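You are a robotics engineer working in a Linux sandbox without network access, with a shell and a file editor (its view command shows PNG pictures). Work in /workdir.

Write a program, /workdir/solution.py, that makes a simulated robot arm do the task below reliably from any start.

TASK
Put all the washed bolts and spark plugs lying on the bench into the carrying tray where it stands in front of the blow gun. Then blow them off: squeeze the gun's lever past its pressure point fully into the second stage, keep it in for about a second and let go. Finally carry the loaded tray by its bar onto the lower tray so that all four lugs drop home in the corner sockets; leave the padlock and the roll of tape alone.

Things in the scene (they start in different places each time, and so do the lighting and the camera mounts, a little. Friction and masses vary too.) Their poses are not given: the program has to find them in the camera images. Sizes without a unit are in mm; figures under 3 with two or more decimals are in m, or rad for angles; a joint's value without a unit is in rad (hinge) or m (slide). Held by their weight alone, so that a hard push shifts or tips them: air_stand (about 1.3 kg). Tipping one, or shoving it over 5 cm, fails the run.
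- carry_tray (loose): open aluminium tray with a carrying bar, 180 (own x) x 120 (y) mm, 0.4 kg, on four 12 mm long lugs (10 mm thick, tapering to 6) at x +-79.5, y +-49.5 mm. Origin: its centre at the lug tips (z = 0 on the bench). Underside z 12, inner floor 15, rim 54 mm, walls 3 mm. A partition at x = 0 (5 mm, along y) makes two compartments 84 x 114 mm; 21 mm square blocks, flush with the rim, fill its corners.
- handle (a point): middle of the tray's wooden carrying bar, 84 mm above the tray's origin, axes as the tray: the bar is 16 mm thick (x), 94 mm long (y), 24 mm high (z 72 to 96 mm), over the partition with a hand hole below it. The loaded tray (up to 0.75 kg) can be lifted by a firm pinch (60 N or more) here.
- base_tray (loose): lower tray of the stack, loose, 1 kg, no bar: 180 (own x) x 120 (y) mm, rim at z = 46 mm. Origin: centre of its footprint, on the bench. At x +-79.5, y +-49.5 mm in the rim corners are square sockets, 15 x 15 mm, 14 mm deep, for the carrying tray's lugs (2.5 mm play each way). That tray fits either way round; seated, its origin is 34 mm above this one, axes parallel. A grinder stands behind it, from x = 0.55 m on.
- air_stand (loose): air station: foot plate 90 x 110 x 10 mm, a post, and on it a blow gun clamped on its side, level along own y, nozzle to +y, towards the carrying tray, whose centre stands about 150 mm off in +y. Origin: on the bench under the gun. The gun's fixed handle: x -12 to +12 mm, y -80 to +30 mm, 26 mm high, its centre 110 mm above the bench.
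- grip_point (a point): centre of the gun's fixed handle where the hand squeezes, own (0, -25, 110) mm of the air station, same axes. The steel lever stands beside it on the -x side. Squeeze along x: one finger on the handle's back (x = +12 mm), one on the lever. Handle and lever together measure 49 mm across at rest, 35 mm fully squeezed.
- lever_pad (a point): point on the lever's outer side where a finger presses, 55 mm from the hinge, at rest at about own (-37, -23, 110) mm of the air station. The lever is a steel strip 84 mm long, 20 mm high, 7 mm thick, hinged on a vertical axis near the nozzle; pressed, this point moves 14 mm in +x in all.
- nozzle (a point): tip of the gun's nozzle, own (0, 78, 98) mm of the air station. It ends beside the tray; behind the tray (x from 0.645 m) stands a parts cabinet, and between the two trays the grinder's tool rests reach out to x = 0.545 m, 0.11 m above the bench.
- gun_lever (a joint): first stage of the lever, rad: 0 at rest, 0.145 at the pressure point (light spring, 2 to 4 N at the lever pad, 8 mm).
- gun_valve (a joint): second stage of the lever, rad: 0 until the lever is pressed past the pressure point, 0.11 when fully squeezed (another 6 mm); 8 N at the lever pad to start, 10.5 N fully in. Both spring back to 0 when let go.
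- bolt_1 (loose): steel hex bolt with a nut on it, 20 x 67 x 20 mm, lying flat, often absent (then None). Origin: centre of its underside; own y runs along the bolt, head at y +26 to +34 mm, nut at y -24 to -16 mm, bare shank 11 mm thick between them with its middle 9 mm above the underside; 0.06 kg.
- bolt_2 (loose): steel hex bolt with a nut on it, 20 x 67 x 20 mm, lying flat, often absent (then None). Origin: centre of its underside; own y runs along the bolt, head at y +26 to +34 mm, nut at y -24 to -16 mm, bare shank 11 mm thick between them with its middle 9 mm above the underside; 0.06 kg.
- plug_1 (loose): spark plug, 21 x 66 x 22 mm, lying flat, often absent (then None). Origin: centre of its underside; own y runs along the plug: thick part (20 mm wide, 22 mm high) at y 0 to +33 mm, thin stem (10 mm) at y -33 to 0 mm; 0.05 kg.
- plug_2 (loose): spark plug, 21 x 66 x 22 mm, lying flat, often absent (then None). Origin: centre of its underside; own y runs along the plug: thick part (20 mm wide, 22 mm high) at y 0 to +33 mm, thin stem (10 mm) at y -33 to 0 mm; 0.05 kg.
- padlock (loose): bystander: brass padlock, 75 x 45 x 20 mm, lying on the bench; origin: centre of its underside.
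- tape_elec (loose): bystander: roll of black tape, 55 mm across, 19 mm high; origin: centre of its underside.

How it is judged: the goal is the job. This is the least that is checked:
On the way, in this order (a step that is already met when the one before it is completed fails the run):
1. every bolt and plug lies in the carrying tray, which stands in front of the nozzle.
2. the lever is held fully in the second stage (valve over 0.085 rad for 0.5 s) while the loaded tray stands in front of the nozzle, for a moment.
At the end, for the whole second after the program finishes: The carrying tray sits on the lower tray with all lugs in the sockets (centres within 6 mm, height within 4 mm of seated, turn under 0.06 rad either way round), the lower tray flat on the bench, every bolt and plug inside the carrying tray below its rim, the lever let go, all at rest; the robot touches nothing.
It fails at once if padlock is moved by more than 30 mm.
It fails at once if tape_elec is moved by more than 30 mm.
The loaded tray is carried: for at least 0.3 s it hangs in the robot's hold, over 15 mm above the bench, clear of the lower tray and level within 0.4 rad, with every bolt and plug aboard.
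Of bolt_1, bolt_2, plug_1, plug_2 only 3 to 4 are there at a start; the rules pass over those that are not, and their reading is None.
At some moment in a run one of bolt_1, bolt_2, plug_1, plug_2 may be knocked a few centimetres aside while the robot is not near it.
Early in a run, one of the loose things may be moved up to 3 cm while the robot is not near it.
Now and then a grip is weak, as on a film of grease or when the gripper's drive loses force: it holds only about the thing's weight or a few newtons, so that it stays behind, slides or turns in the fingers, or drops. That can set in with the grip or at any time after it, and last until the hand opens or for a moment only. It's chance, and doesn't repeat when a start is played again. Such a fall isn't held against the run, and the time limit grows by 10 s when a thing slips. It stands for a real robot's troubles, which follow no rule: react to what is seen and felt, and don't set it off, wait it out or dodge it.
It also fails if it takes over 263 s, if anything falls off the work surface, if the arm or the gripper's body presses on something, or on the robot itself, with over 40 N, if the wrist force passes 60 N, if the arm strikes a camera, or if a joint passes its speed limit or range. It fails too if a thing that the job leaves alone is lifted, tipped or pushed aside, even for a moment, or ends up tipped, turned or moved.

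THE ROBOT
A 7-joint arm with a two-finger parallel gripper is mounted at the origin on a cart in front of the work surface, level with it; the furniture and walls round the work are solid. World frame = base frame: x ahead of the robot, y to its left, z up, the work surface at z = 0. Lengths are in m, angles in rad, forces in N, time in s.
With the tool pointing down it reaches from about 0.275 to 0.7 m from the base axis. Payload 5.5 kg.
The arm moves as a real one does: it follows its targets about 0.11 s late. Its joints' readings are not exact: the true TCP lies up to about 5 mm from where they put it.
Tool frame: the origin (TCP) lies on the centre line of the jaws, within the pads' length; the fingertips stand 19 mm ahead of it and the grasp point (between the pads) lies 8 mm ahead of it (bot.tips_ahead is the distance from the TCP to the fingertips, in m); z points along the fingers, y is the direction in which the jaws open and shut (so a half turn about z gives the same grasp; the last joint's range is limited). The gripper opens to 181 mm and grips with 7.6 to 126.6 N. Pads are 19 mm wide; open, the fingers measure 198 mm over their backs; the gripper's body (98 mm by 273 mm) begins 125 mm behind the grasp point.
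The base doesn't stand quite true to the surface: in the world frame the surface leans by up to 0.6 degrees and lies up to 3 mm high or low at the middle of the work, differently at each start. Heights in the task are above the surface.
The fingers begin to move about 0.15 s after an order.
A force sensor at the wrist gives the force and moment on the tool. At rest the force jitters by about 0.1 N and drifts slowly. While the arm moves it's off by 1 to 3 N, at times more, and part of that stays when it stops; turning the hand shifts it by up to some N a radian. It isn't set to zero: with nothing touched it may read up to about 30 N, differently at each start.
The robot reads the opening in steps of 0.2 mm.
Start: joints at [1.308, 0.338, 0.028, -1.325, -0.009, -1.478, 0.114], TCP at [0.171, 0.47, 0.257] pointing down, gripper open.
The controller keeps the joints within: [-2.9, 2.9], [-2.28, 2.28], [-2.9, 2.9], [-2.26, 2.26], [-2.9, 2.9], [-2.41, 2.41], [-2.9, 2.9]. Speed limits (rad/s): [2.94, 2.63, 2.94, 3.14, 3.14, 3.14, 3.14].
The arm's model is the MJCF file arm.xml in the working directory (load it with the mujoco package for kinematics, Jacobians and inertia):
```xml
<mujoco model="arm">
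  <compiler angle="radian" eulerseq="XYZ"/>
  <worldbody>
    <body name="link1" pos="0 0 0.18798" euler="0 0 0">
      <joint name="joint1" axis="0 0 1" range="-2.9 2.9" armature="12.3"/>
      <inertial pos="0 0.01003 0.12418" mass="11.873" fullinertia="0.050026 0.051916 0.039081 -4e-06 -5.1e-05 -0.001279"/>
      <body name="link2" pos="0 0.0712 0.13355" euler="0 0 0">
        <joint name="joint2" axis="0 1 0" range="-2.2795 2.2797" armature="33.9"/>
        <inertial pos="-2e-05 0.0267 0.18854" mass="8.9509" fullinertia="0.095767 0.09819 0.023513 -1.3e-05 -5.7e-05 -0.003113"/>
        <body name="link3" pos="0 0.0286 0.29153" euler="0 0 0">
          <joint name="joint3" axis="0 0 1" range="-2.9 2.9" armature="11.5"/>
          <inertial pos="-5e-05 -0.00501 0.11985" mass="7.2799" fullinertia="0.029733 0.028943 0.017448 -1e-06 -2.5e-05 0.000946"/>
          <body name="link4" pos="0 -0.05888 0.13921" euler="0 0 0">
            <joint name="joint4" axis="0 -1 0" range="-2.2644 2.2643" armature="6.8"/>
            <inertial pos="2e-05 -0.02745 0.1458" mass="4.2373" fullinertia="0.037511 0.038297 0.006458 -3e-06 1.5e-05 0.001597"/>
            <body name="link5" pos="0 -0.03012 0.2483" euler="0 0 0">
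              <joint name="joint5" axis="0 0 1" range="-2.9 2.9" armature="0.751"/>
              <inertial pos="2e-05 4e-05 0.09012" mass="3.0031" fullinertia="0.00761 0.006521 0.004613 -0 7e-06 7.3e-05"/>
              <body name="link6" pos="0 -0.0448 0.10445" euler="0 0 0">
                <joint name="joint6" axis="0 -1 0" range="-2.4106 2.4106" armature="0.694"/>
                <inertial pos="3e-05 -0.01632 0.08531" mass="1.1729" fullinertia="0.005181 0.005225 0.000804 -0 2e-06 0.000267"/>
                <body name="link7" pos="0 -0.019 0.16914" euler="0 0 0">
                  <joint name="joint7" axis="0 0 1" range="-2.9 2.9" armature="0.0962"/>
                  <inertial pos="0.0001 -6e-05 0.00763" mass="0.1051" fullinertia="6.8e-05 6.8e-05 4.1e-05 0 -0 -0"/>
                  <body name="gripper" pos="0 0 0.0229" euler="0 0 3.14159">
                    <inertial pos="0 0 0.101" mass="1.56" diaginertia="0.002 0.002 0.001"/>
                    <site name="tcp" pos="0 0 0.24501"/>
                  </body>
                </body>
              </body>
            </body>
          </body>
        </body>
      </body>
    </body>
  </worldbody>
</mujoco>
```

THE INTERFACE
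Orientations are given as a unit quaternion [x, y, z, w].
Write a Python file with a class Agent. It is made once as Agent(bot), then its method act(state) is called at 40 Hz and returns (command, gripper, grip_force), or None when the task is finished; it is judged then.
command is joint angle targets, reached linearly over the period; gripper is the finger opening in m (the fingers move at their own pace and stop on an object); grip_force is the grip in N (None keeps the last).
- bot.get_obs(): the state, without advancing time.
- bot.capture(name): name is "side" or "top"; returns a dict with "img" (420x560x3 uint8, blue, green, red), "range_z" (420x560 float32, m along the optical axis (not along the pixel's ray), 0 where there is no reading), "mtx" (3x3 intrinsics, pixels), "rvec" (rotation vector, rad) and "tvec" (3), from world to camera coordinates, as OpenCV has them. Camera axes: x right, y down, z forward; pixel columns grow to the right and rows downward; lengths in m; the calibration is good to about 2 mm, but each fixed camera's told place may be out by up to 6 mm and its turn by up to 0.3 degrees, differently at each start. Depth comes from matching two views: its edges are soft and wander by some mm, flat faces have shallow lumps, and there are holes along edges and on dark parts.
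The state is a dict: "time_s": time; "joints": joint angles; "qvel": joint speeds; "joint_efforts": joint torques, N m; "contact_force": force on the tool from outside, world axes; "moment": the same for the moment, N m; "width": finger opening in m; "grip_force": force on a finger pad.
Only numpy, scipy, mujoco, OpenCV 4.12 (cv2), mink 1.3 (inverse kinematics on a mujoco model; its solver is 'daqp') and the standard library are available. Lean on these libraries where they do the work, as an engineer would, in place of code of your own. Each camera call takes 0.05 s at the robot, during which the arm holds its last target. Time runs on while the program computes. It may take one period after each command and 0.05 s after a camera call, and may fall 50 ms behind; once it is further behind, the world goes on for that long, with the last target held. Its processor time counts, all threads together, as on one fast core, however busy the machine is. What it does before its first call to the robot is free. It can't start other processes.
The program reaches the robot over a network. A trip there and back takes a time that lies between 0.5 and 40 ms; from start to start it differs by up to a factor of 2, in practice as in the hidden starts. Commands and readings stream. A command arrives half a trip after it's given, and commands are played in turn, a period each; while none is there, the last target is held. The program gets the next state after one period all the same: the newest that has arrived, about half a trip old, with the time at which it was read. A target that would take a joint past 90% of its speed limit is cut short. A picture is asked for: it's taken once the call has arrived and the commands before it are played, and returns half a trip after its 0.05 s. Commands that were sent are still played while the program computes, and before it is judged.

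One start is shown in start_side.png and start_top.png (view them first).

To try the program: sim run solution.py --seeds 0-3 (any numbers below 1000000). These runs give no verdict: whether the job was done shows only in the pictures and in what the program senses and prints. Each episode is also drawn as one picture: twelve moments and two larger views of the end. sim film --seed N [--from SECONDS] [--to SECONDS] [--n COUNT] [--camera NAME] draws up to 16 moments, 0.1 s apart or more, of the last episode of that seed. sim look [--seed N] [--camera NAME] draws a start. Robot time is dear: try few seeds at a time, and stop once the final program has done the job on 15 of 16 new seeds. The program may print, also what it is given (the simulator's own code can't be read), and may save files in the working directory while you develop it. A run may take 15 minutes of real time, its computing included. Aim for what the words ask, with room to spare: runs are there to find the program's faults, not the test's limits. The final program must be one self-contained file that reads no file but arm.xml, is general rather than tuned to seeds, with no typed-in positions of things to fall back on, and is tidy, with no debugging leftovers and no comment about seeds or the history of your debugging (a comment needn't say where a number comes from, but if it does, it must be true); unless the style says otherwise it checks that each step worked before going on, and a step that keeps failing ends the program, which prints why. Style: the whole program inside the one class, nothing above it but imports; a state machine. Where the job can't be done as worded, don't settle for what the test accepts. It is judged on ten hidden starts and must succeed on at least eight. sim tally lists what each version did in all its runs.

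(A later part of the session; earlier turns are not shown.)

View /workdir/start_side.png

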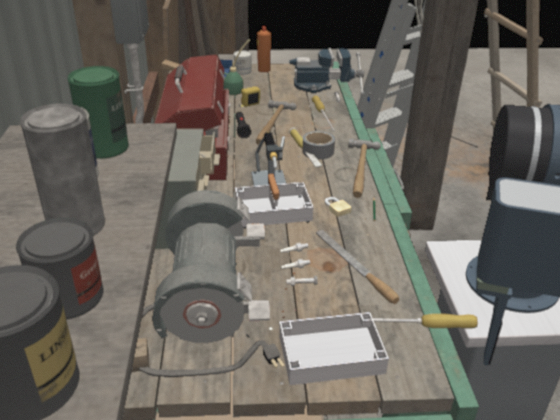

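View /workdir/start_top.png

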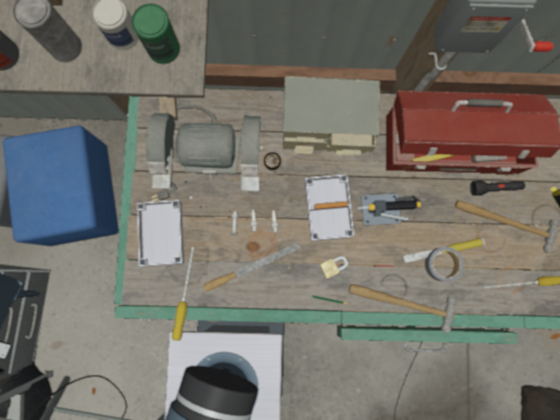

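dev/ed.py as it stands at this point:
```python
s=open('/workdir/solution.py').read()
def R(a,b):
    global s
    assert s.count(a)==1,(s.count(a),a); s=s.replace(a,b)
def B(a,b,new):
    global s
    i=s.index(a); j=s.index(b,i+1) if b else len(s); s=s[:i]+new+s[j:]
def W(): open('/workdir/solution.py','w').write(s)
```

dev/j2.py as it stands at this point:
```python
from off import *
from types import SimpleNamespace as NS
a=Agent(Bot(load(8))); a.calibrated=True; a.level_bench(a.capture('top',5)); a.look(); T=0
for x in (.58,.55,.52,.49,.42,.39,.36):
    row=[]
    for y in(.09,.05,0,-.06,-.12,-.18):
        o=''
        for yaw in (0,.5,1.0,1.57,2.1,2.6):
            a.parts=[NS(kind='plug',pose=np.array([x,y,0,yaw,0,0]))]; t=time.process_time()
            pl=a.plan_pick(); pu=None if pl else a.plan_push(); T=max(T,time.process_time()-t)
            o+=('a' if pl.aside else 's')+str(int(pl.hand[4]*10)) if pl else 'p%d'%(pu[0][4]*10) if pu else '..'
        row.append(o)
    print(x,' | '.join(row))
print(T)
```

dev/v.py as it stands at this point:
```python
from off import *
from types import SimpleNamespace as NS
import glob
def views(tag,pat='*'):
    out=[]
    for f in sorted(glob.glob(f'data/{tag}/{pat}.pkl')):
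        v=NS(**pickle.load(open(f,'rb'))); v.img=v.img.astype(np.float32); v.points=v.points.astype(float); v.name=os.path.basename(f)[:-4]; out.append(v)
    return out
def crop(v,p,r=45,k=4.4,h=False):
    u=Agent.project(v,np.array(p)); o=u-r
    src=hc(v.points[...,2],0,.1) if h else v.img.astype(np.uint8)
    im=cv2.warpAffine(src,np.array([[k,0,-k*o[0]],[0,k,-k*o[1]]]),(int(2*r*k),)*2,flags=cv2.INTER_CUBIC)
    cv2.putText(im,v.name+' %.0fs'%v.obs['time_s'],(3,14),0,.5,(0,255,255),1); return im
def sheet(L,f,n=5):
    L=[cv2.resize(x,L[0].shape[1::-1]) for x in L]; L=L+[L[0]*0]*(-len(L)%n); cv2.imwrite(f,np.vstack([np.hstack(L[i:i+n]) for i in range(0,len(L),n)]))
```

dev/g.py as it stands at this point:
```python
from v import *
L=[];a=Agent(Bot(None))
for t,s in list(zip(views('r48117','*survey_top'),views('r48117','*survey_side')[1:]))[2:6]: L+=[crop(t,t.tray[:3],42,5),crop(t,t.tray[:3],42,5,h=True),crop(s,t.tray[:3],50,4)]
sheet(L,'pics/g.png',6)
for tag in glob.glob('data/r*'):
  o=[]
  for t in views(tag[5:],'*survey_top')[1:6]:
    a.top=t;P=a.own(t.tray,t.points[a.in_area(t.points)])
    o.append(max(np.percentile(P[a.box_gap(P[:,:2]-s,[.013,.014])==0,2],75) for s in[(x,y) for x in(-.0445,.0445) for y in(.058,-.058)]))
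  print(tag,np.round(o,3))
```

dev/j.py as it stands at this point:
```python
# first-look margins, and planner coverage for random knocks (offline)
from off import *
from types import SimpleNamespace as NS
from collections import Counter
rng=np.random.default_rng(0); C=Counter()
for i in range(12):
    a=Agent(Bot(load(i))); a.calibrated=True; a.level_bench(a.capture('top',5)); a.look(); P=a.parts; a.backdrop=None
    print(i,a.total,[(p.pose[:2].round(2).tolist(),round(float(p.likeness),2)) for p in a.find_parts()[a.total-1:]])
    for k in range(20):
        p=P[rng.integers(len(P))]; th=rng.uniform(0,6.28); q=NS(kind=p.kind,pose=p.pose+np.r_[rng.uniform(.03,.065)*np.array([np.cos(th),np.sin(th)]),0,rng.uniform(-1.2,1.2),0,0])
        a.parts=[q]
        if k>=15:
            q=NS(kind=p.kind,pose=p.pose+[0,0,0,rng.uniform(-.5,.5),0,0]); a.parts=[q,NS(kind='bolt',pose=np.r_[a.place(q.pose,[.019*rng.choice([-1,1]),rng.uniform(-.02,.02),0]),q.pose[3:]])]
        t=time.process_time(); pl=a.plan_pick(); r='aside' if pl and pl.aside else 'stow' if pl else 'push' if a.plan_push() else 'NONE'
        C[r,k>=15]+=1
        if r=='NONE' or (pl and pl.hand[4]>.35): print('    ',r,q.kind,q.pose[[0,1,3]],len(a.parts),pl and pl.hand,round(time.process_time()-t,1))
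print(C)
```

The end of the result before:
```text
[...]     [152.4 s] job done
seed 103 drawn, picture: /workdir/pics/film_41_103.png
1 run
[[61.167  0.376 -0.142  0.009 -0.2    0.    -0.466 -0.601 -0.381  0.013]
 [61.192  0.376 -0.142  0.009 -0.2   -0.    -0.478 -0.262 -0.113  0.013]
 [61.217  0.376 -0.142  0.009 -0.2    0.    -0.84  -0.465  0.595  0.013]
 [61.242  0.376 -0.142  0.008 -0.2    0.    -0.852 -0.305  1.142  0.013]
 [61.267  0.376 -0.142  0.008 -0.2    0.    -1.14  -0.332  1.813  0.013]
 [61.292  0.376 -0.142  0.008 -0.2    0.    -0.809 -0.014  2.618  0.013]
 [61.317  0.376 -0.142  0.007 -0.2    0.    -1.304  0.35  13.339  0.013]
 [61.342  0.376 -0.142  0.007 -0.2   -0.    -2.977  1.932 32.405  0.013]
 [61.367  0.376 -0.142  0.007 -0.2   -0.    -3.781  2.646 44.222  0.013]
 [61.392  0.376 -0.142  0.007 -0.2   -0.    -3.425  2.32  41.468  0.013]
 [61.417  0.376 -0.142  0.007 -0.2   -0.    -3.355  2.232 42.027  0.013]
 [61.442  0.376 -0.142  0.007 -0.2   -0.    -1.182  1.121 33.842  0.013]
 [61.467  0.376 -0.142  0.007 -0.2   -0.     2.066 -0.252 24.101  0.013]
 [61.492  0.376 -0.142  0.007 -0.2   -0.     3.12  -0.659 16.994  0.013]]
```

```bash
cd /workdir/dev; cat > p15.py <<'E'
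from ed import *
R('''        steel = ndimage.binary_opening(self.backdrop[..., 0] > 1.25 * wood, iterations=2)
''','''        blue = self.backdrop[..., 0]
        steel = ndimage.binary_opening(
            blue - cv2.medianBlur(blue.astype(np.uint8), 31) > 0.13 * wood, np.ones((3, 3)))
''')
B('''        blue = self.flat_map(self.top, self.top.img[..., 0], 0.0)
        bare''',"        steps = np.arange(-0.14","")
R("spots[(low.query(spots)[0] > radius) & (self.sample(bare, spots) > 0.02)]","spots[(low.query(spots)[0] > radius) & self.in_area(spots)]")
R("0.06, but=plan.part)","0.045, but=plan.part)")
R('''                        and self.hand_gap(plan.release, tall) > 0.008):''','''                        and self.hand_gap(plan.release, tall) > 0.008
                        and self.finger_gap(plan.release, plan.width, plan.part.obstacles) > 0.012):''')
R("0.33, 0.15, 0.07, 0.012, 0.004","0.33, 0.15, 0.07, 0.009, 0.004")
W()
E
python p15.py; cd ..; export OMP_NUM_THREADS=1 OPENBLAS_NUM_THREADS=1; python dev/j2.py; cat > dev/g.py <<'E'
from v import *
L=[]
for i in (0,1,4,6,8,10):
    a=Agent(Bot(load(i))); a.calibrated=True; a.level_bench(a.capture('top',5)); a.look(); im=a.top.img.astype(np.uint8)
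    im[a.discs(a.top,a.find_bystanders(),0)]=(0,0,255)
    S=a.free_spots(.75*a.tray[:2]+.25*a.base[:2],.035); im[a.discs(a.top,np.c_[S,S[:,0]*0],0)]=(0,255,0)
    L.append(cv2.resize(im[130:310,120:440],None,fx=2,fy=2,interpolation=0))
sheet(L,'pics/g.png',3)
E
python dev/g.py; python dev/j.py | grep -e NONE -e Counter
```

View /workdir/pics/g.png

```text
0.58 a4..a4a3a4.. | a4..a4a2.... | ....a3a2a4.. | p4.......... | p4a2..a4s1a3 | p4p4a4a0s2a4
0.55 a2a6a2a0a3a6 | a2a7a3s1a2p4 | a2..a1s1a2a6 | p2a6a1a0a1a1 | a1a1a1s1s1a0 | a4a0a3s1s0s2
0.52 a0a4a3s0s1a3 | a0a6a1s0a0a4 | a0a3s2s0s2a3 | a0a4a0a0a0s2 | s3a0s2s0s0s0 | s0a0a1s0s0s0
0.49 ..a6a1s0s0a1 | a0a1s0s0s1a3 | a0a1s1s0s1a1 | a2a2s1s0s0s1 | s3a1s1s0s0s0 | s0a0s2s0s0s0
0.42 s0s0s0s0s0s0 | s0s0s0s0s0s0 | s0s0s0s0s0s0 | s0s0s0s0s0s0 | s0s0s0s0s0s0 | a0a0a0a0a0a0
0.39 a0s0s0s0a0a0 | s0s0s0s0s0s0 | s0s0s0s0s0s0 | s0s0s0s0s0s0 | a0a0a0a0a0a0 | s0s0s0a0a0a0
0.36 a0a0a0a0a0s0 | s0s0s0s0s0s0 | s0s0s0s0s0s0 | a0a0a0a0a0a0 | s0s0a0a0a0a0 | a0a0a0s0s0s0
0.5249524889999999
Traceback (most recent call last):
  File "/workdir/dev/j.py", line 14, in <module>
    t=time.process_time(); pl=a.plan_pick(); r='aside' if pl and pl.aside else 'stow' if pl else 'push' if a.plan_push() else 'NONE'
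                              ~~~~~~~~~~~^^
  File "/workdir/solution.py", line 465, in plan_pick
    part.obstacles = self.low_obstacles(but=part)
                     ~~~~~~~~~~~~~~~~~~^^^^^^^^^^
  File "/workdir/solution.py", line 612, in low_obstacles
    return np.vstack([seen, self.find_bystanders()]
                            ~~~~~~~~~~~~~~~~~~~~^^
  File "/workdir/solution.py", line 1034, in find_bystanders
    blue = self.backdrop[..., 0]
           ~~~~~~~~~~~~~^^^^^^^^
TypeError: 'NoneType' object is not subscriptable
```

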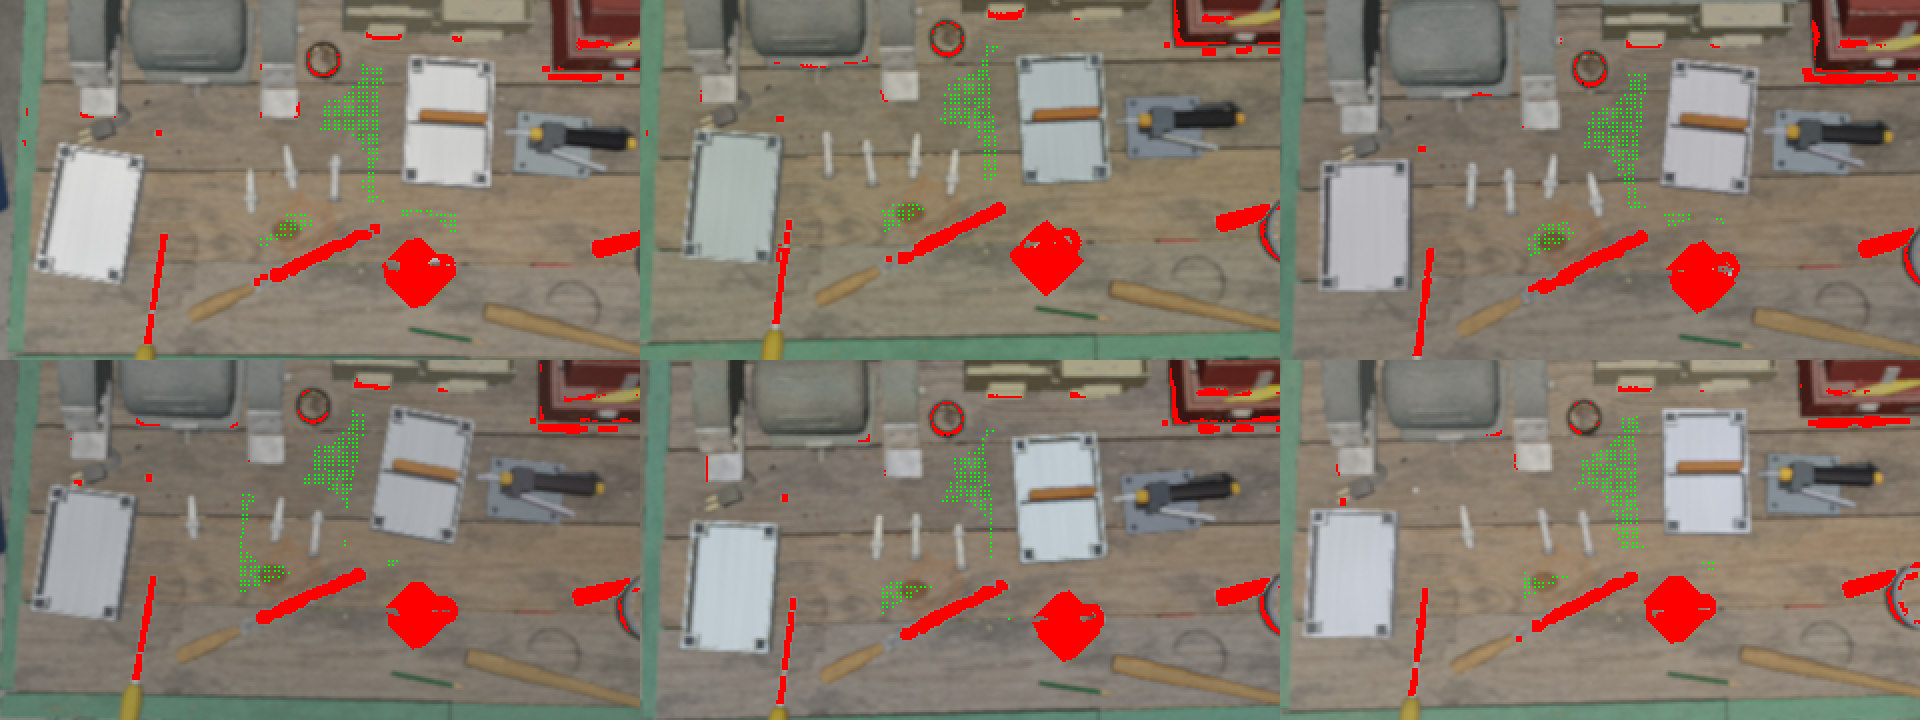

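```bash
cd /workdir; awk 'length>100' solution.py; sim run solution.py --seeds 200-207 | grep -v drawn
```

```text
seed 200: ran (175.75 s, 7.5 s of it while the program computed)
  peaks (forces smoothed over 0.04 s; joint_speed as a share of its limit): {'wrist_N': 13.02, 'joint_speed': 0.66}
  printed:
    [174.1 s] 4 of 4 parts aboard; the tray sits 1.1 mm off centre, 34.4 mm up
    [174.1 s] job done
seed 201: ran (174.37 s, 6.64 s of it while the program computed)
  peaks (forces smoothed over 0.04 s; joint_speed as a share of its limit): {'wrist_N': 13.75, 'joint_speed': 0.66}
  printed:
    [172.8 s] 4 of 4 parts aboard; the tray sits 1.2 mm off centre, 34.3 mm up
    [172.8 s] job done
seed 202: ran (155.72 s, 6.25 s of it while the program computed)
  peaks (forces smoothed over 0.04 s; joint_speed as a share of its limit): {'wrist_N': 14.14, 'joint_speed': 0.68}
  printed:
    [154.1 s] 4 of 4 parts aboard; the tray sits 0.9 mm off centre, 34.1 mm up
    [154.1 s] job done
seed 203: ran (153.85 s, 5.81 s of it while the program computed)
  peaks (forces smoothed over 0.04 s; joint_speed as a share of its limit): {'wrist_N': 12.34, 'joint_speed': 0.65}
  printed:
    [152.2 s] 4 of 4 parts aboard; the tray sits 1.5 mm off centre, 34.1 mm up
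    [152.2 s] job done
seed 204: ran (255.51 s, 21.41 s of it while the program computed)
  peaks (forces smoothed over 0.04 s; joint_speed as a share of its limit): {'wrist_N': 24.18, 'joint_speed': 0.66}
  printed:
    [144.3 s] the tray caught on something
    [253.9 s] 4 of 4 parts aboard; the tray sits 1.2 mm off centre, 34.7 mm up
    [253.9 s] job done
seed 205: ran (147.79 s, 6.28 s of it while the program computed)
  peaks (forces smoothed over 0.04 s; joint_speed as a share of its limit): {'wrist_N': 13.94, 'joint_speed': 0.65}
  printed:
    [ 30.2 s] the bolt slipped from the fingers
    [146.2 s] 3 of 3 parts aboard; the tray sits 0.9 mm off centre, 34.1 mm up
    [146.2 s] job done
seed 206: ran (182.25 s, 7.33 s of it while the program computed)
  peaks (forces smoothed over 0.04 s; joint_speed as a share of its limit): {'wrist_N': 12.62, 'joint_speed': 0.66}
  printed:
    [ 72.7 s] the bolt slipped from the fingers
    [ 85.7 s] the bolt slipped from the fingers
    [180.6 s] 4 of 4 parts aboard; the tray sits 1.2 mm off centre, 34.2 mm up
    [180.6 s] job done
seed 207: ran (259.67 s, 20.98 s of it while the program computed)
  peaks (forces smoothed over 0.04 s; joint_speed as a share of its limit): {'wrist_N': 13.63, 'joint_speed': 0.66}
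  printed:
    [ 49.4 s] the carrying tray has moved
    [258.1 s] giving up: 'stack' keeps failing (the carrying tray has moved)
8 run
```

```bash
cd /workdir; cat > dev/short.py <<'E'

class Agent(Agent):
    TRIES=dict(Agent.TRIES,stack=2)
    def register_side(s):
        super().register_side()
        if not s.calibrated: print('side',s.side_offset)
E
python dev/mk.py dev/short.py; sim run dev/dbg.py --seeds 204,207 | sed 's/gun \[[^]]*\]//' | grep -v "pick ->" | cut -c1-200
```

View /workdir/pics/film_49_207.png

```text
seed 204: ran (177.82 s, 12.02 s of it while the program computed)
  peaks (forces smoothed over 0.04 s; joint_speed as a share of its limit): {'wrist_N': 47.24, 'joint_speed': 0.66}
  printed:
    TAG r61594
    side [-0.0022 -0.0048 -0.0104]
    [  2.7 s] survey -> calibrate aboard 0/4 area 0 tray [ 0.5316 -0.2962  0.     -0.0938  0.      0.    ] base [ 0.4348  0.1925 -0.1359]  [('plug', [0.487, -0.085, 1.628], 0.98), ('plug', [0.461, -0.
    [ 16.4 s] touch_bench -> survey [-0.0022  0.0077  0.0038]
    [ 21.1 s] survey -> pick aboard 0/4 area 0 tray [ 0.5316 -0.2962  0.     -0.0938  0.      0.    ] base [ 0.4348  0.1925 -0.1357]  [('plug', [0.487, -0.085, 1.626], 0.98), ('plug', [0.461, -0.145, 
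    [ 42.6 s] survey -> pick aboard 1/4 area 344 tray [ 0.5316 -0.2962  0.     -0.0939  0.      0.    ] base [ 0.4347  0.1925 -0.1366]  [('plug', [0.461, -0.145, 1.658], 0.97), ('bolt', [0.527, 0.006,
    [ 63.6 s] survey -> pick aboard 2/4 area 712 tray [ 0.5317 -0.2962  0.     -0.094   0.      0.    ] base [ 0.4348  0.1925 -0.136 ]  [('bolt', [0.527, 0.006, 1.374], 0.97), ('bolt', [0.473, -0.021,
    [ 84.7 s] survey -> pick aboard 3/4 area 1752 tray [ 0.5317 -0.2963  0.     -0.094   0.      0.    ] base [ 0.4348  0.1925 -0.1368]  [('bolt', [0.527, 0.006, 1.373], 0.97)]
    [105.8 s] survey -> squeeze aboard 4/4 area 2340 tray [ 0.5317 -0.2963  0.     -0.0942  0.      0.    ] base [ 0.4348  0.1925 -0.1361]  []
    [122.9 s] survey -> grip_tray aboard 4/4 area 2344 tray [ 0.5317 -0.2963  0.     -0.0943  0.      0.    ] base [ 0.4347  0.1925 -0.1364]  []
    [131.7 s]    held: at [ 0.5234 -0.2944  0.0376] slip [ 0.0079 -0.0031 -0.002  -0.005   0.0135] pitch 0.007 q 0.915
    [134.2 s]    held: at [ 0.4273 -0.1918  0.0382] slip [ 0.0086 -0.0033 -0.0034 -0.0103  0.0114] pitch 0.007 q 0.904
    [137.6 s]    held: at [0.4062 0.0484 0.0412] slip [ 0.0072 -0.0053 -0.0065 -0.0045  0.0085] pitch 0.004 q 0.939
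    [138.9 s]    held: at [0.4065 0.0483 0.0662] slip [ 0.0073 -0.005  -0.0059 -0.0031  0.0096] pitch 0.009 q 0.935
    [142.0 s]    held: at [0.4288 0.1991 0.0623] slip [ 0.0059 -0.0069 -0.0089 -0.0028  0.0083] pitch 0.006 q 0.953
    [144.1 s]    held: at [0.4359 0.193  0.0543] slip [ 0.0057 -0.0066 -0.0082 -0.0027  0.0037] pitch 0.010 q 0.953
    [144.9 s]    held: at [0.4364 0.1932 0.055 ] slip [ 0.0056 -0.0072 -0.0088 -0.0033  0.0023] pitch 0.008 q 0.954
    [146.0 s]    held: at [0.4365 0.1936 0.055 ] slip [ 0.0055 -0.0077 -0.0093 -0.0038  0.0002] pitch 0.010 q 0.953
    [147.4 s]    held: at [0.4374 0.1955 0.0572] slip [ 0.005  -0.01   -0.0116 -0.004  -0.0022] pitch 0.009 q 0.955
    [148.0 s] put_down -> let_go contact [0.4431 0.1851 0.1154 1.4314 0.0028]
    [152.8 s] survey -> grip_tray aboard 4/4 area 2740 tray [ 0.4426  0.1836  0.047  -0.131  -0.0061 -0.0008] base [ 0.4347  0.1925 -0.1364]  []
    [160.2 s]    held: at [0.4423 0.1829 0.0771] slip [ 0.0005  0.0009  0.0004 -0.0051  0.0041] pitch 0.001 q 0.946
    [162.8 s]    held: at [0.4127 0.0433 0.0701] slip [ 0.0013 -0.0013  0.0071 -0.0135  0.0325] pitch 0.003 q 0.922
    [164.1 s]    held: at [0.4123 0.0436 0.0528] slip [ 0.0013 -0.0014  0.0069 -0.0159  0.0293] pitch 0.002 q 0.926
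    [167.5 s]    held: at [0.4282 0.1918 0.0597] slip [ 0.0068 -0.0011  0.0075 -0.0107  0.0301] pitch -0.001 q 0.956
    [169.1 s]    held: at [0.4348 0.193  0.0549] slip [ 0.0064 -0.002   0.0071 -0.0077  0.0301] pitch 0.004 q 0.957
    [171.6 s] put_down -> let_go contact [0.4418 0.1936 0.1248 1.4256 0.0004]
    [176.2 s] 4 of 4 parts aboard; the tray sits 1.2 mm off centre, 35.0 mm up
    [176.2 s] survey -> done aboard 4/4 area 2676 tray [ 0.4341  0.1936  0.035  -0.1365 -0.0104  0.0014] base [ 0.4347  0.1925 -0.1351]  []
    [176.2 s] job done
seed 207: ran (188.0 s, 10.37 s of it while the program computed)
  peaks (forces smoothed over 0.04 s; joint_speed as a share of its limit): {'wrist_N': 13.64, 'joint_speed': 0.66}
  printed:
    TAG r51820
    side [ 0.0007  0.0061 -0.0073]
    [  2.4 s] survey -> calibrate aboard 0/4 area 0 tray [ 0.5179 -0.2978  0.     -0.0154  0.      0.    ] base [0.4129 0.2037 0.0216]  [('bolt', [0.462, -0.138, 1.579], 0.96), ('plug', [0.461, -0.076
    [ 15.8 s] touch_bench -> survey [ 0.0108  0.0034 -0.003 ]
    [ 20.6 s] survey -> pick aboard 0/4 area 0 tray [ 0.5179 -0.2978  0.     -0.0153  0.      0.    ] base [0.4129 0.2037 0.0215]  [('bolt', [0.462, -0.138, 1.579], 0.96), ('plug', [0.461, -0.076, 1.5
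    [ 42.0 s] survey -> pick aboard 1/4 area 580 tray [ 0.5181 -0.2979  0.     -0.016   0.      0.    ] base [0.4129 0.2037 0.0216]  [('bolt', [0.462, -0.138, 1.578], 0.96), ('bolt', [0.475, 0.041, 1.
    [ 49.3 s] the carrying tray has moved
    [ 54.0 s] survey -> pick aboard 1/4 area 212 tray [ 0.5175 -0.2985  0.     -0.0238  0.      0.    ] base [0.4129 0.2037 0.0216]  [('bolt', [0.462, -0.138, 1.576], 0.96), ('bolt', [0.475, 0.041, 1.
    [ 74.9 s] survey -> pick aboard 2/4 area 992 tray [ 0.5176 -0.2985  0.     -0.0254  0.      0.    ] base [0.4129 0.2037 0.0215]  [('bolt', [0.475, 0.041, 1.516], 0.96), ('plug', [0.455, -0.023, 1.
    [ 96.2 s] survey -> pick aboard 3/4 area 2200 tray [ 0.5176 -0.2985  0.     -0.0249  0.      0.    ] base [0.4129 0.2037 0.0215]  [('plug', [0.455, -0.023, 1.424], 0.96)]
    [117.7 s] survey -> squeeze aboard 4/4 area 2568 tray [ 0.5176 -0.2985  0.     -0.0252  0.      0.    ] base [0.4129 0.2037 0.0216]  []
    [134.7 s] survey -> grip_tray aboard 4/4 area 2556 tray [ 0.5176 -0.2985  0.     -0.0253  0.      0.    ] base [0.4129 0.2037 0.0215]  []
    [143.5 s]    held: at [ 0.5223 -0.2956  0.0387] slip [-0.0057 -0.005  -0.0031  0.0131  0.0196] pitch 0.015 q 0.831
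    [146.2 s]    held: at [ 0.4373 -0.1593  0.0361] slip [-0.0108  0.0006 -0.0009 -0.0056  0.015 ] pitch 0.010 q 0.893
    [149.2 s]    held: at [0.4265 0.0511 0.0363] slip [-0.0104  0.0022 -0.0014 -0.0054  0.0127] pitch 0.007 q 0.937
    [150.5 s]    held: at [0.4268 0.0511 0.0615] slip [-0.0108  0.002  -0.0011 -0.0061  0.0137] pitch 0.005 q 0.935
    [153.0 s]    held: at [0.4236 0.1983 0.0583] slip [-0.011   0.0039 -0.0006 -0.0069  0.0149] pitch 0.005 q 0.956
    [155.1 s]    held: at [0.413  0.2032 0.0542] slip [-0.0111  0.0044 -0.0007 -0.006   0.0172] pitch 0.004 q 0.954
    [158.0 s] put_down -> let_go contact [ 0.4022  0.2089  0.1144  1.5859 -0.0001]
    [162.4 s] survey -> grip_tray aboard 4/4 area 2956 tray [ 0.3969  0.2044  0.0336  0.0171 -0.0057  0.0037] base [0.4129 0.2037 0.0215]  []
    [170.6 s]    held: at [0.4035 0.2046 0.0645] slip [-0.0064 -0.0005 -0.0004 -0.0017  0.0063] pitch 0.007 q 0.933
    [173.2 s]    held: at [0.4259 0.0541 0.0636] slip [-0.0104 -0.0009 -0.     -0.0029  0.005 ] pitch 0.009 q 0.933
    [174.1 s]    held: at [0.4266 0.0544 0.0614] slip [-0.011  -0.0013 -0.0014 -0.0036  0.003 ] pitch 0.006 q 0.935
    [177.3 s]    held: at [0.4238 0.2039 0.0579] slip [-0.0109 -0.0004 -0.0006 -0.0045  0.004 ] pitch 0.007 q 0.953
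    [179.3 s]    held: at [0.4135 0.2044 0.0542] slip [-0.0112 -0.0006 -0.0012 -0.0059  0.0043] pitch 0.007 q 0.952
    [181.9 s] put_down -> let_go contact [0.4029 0.204  0.115  1.5852 0.0009]
    [186.4 s] survey -> failed aboard 4/4 area 2988 tray [ 0.3961  0.2038  0.0336  0.0085 -0.0078  0.0058] base [0.4134 0.2038 0.019 ]  []
    [186.4 s] giving up: 'stack' keeps failing (the carrying tray has moved)
seed 204 drawn, picture: /workdir/pics/film_51_204.png
seed 207 drawn, picture: /workdir/pics/film_51_207.png
2 run
```

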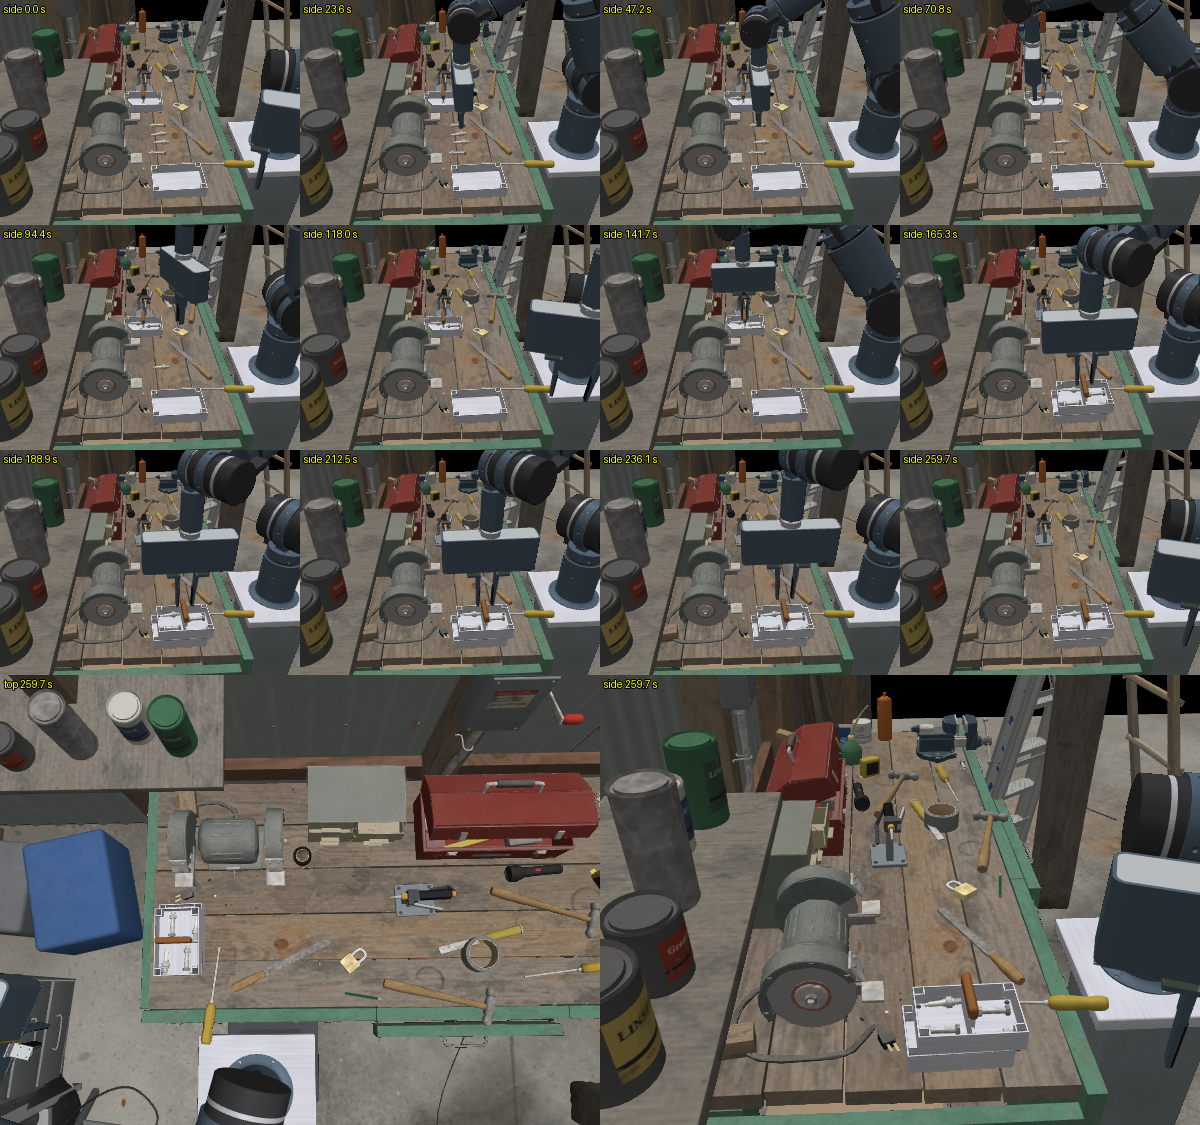

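```bash
cd /workdir; export OMP_NUM_THREADS=1 OPENBLAS_NUM_THREADS=1; cat > dev/m.py <<'E'
from v import *
from scipy import ndimage
L=[]
for tag in('r51820','r61594'):
    a=Agent(Bot(None)); V=views(tag); k=[i for i,v in enumerate(V) if 'carry_tray' in v.name][0]; j=[i for i,v in enumerate(V) if 'seat_tray' in v.name][0]
    for v in V: v.name=v.cam
    a.top,a.side=V[k-2:k]; a.tray=V[k].tray; a.base=V[k].base; a.calibrated=True; a.register_side()
    t,s=V[j:j+2]; g=np.r_[t.hand[:3]-[0,0,.07],t.hand[3]-np.pi/2,0,0]
    for vs,fr in(([t],(0,1,3)),([s],(0,1,3)),([t,s],range(6))):
        f=a.fit(vs,a.tray_faces,g,fr,a.uncovered); print(tag,len(vs),f.pose-g,f.quality)
    for v,r in((t,45),(s,75)):
        L.append(crop(v,g[:3]+[0,0,.04],r,200/r))
        w=NS(**vars(v)); w.img=v.img*~ndimage.binary_dilation(v.points[...,2]>g[2]+.111,iterations=4)[...,None]; L.append(crop(w,g[:3]+[0,0,.04],r,200/r))
    print(V[1].eye,t.eye,V[3].eye,s.eye)
sheet(L,'pics/g.png',4)
E
python dev/m.py
```

View /workdir/pics/g.png

```text
r51820 1 [-0.     -0.0038  0.      0.0102  0.      0.    ] 0.9651074275534772
r51820 1 [ 0.0102 -0.0052  0.      0.0112  0.      0.    ] 0.9519333470117151
r51820 2 [ 0.0054 -0.0054  0.0005  0.005  -0.0183  0.0033] 0.9340310556450306
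[ 0.289  -0.1428  1.4063] [ 0.289  -0.1428  1.4063] [0.5563 0.9667 0.8385] [0.5563 0.9667 0.8385]
r61594 1 [ 0.0006 -0.0026  0.      0.0004  0.      0.    ] 0.9737420693151682
r61594 1 [-0.0061 -0.0019  0.      0.0091  0.      0.    ] 0.9517319388257721
r61594 2 [-0.0004 -0.0035 -0.0001  0.012  -0.0183 -0.0036] 0.9463591385715879
[ 0.2997 -0.1413  1.4004] [ 0.2997 -0.1413  1.4004] [0.5741 0.9348 0.8422] [0.5741 0.9348 0.8422]
```

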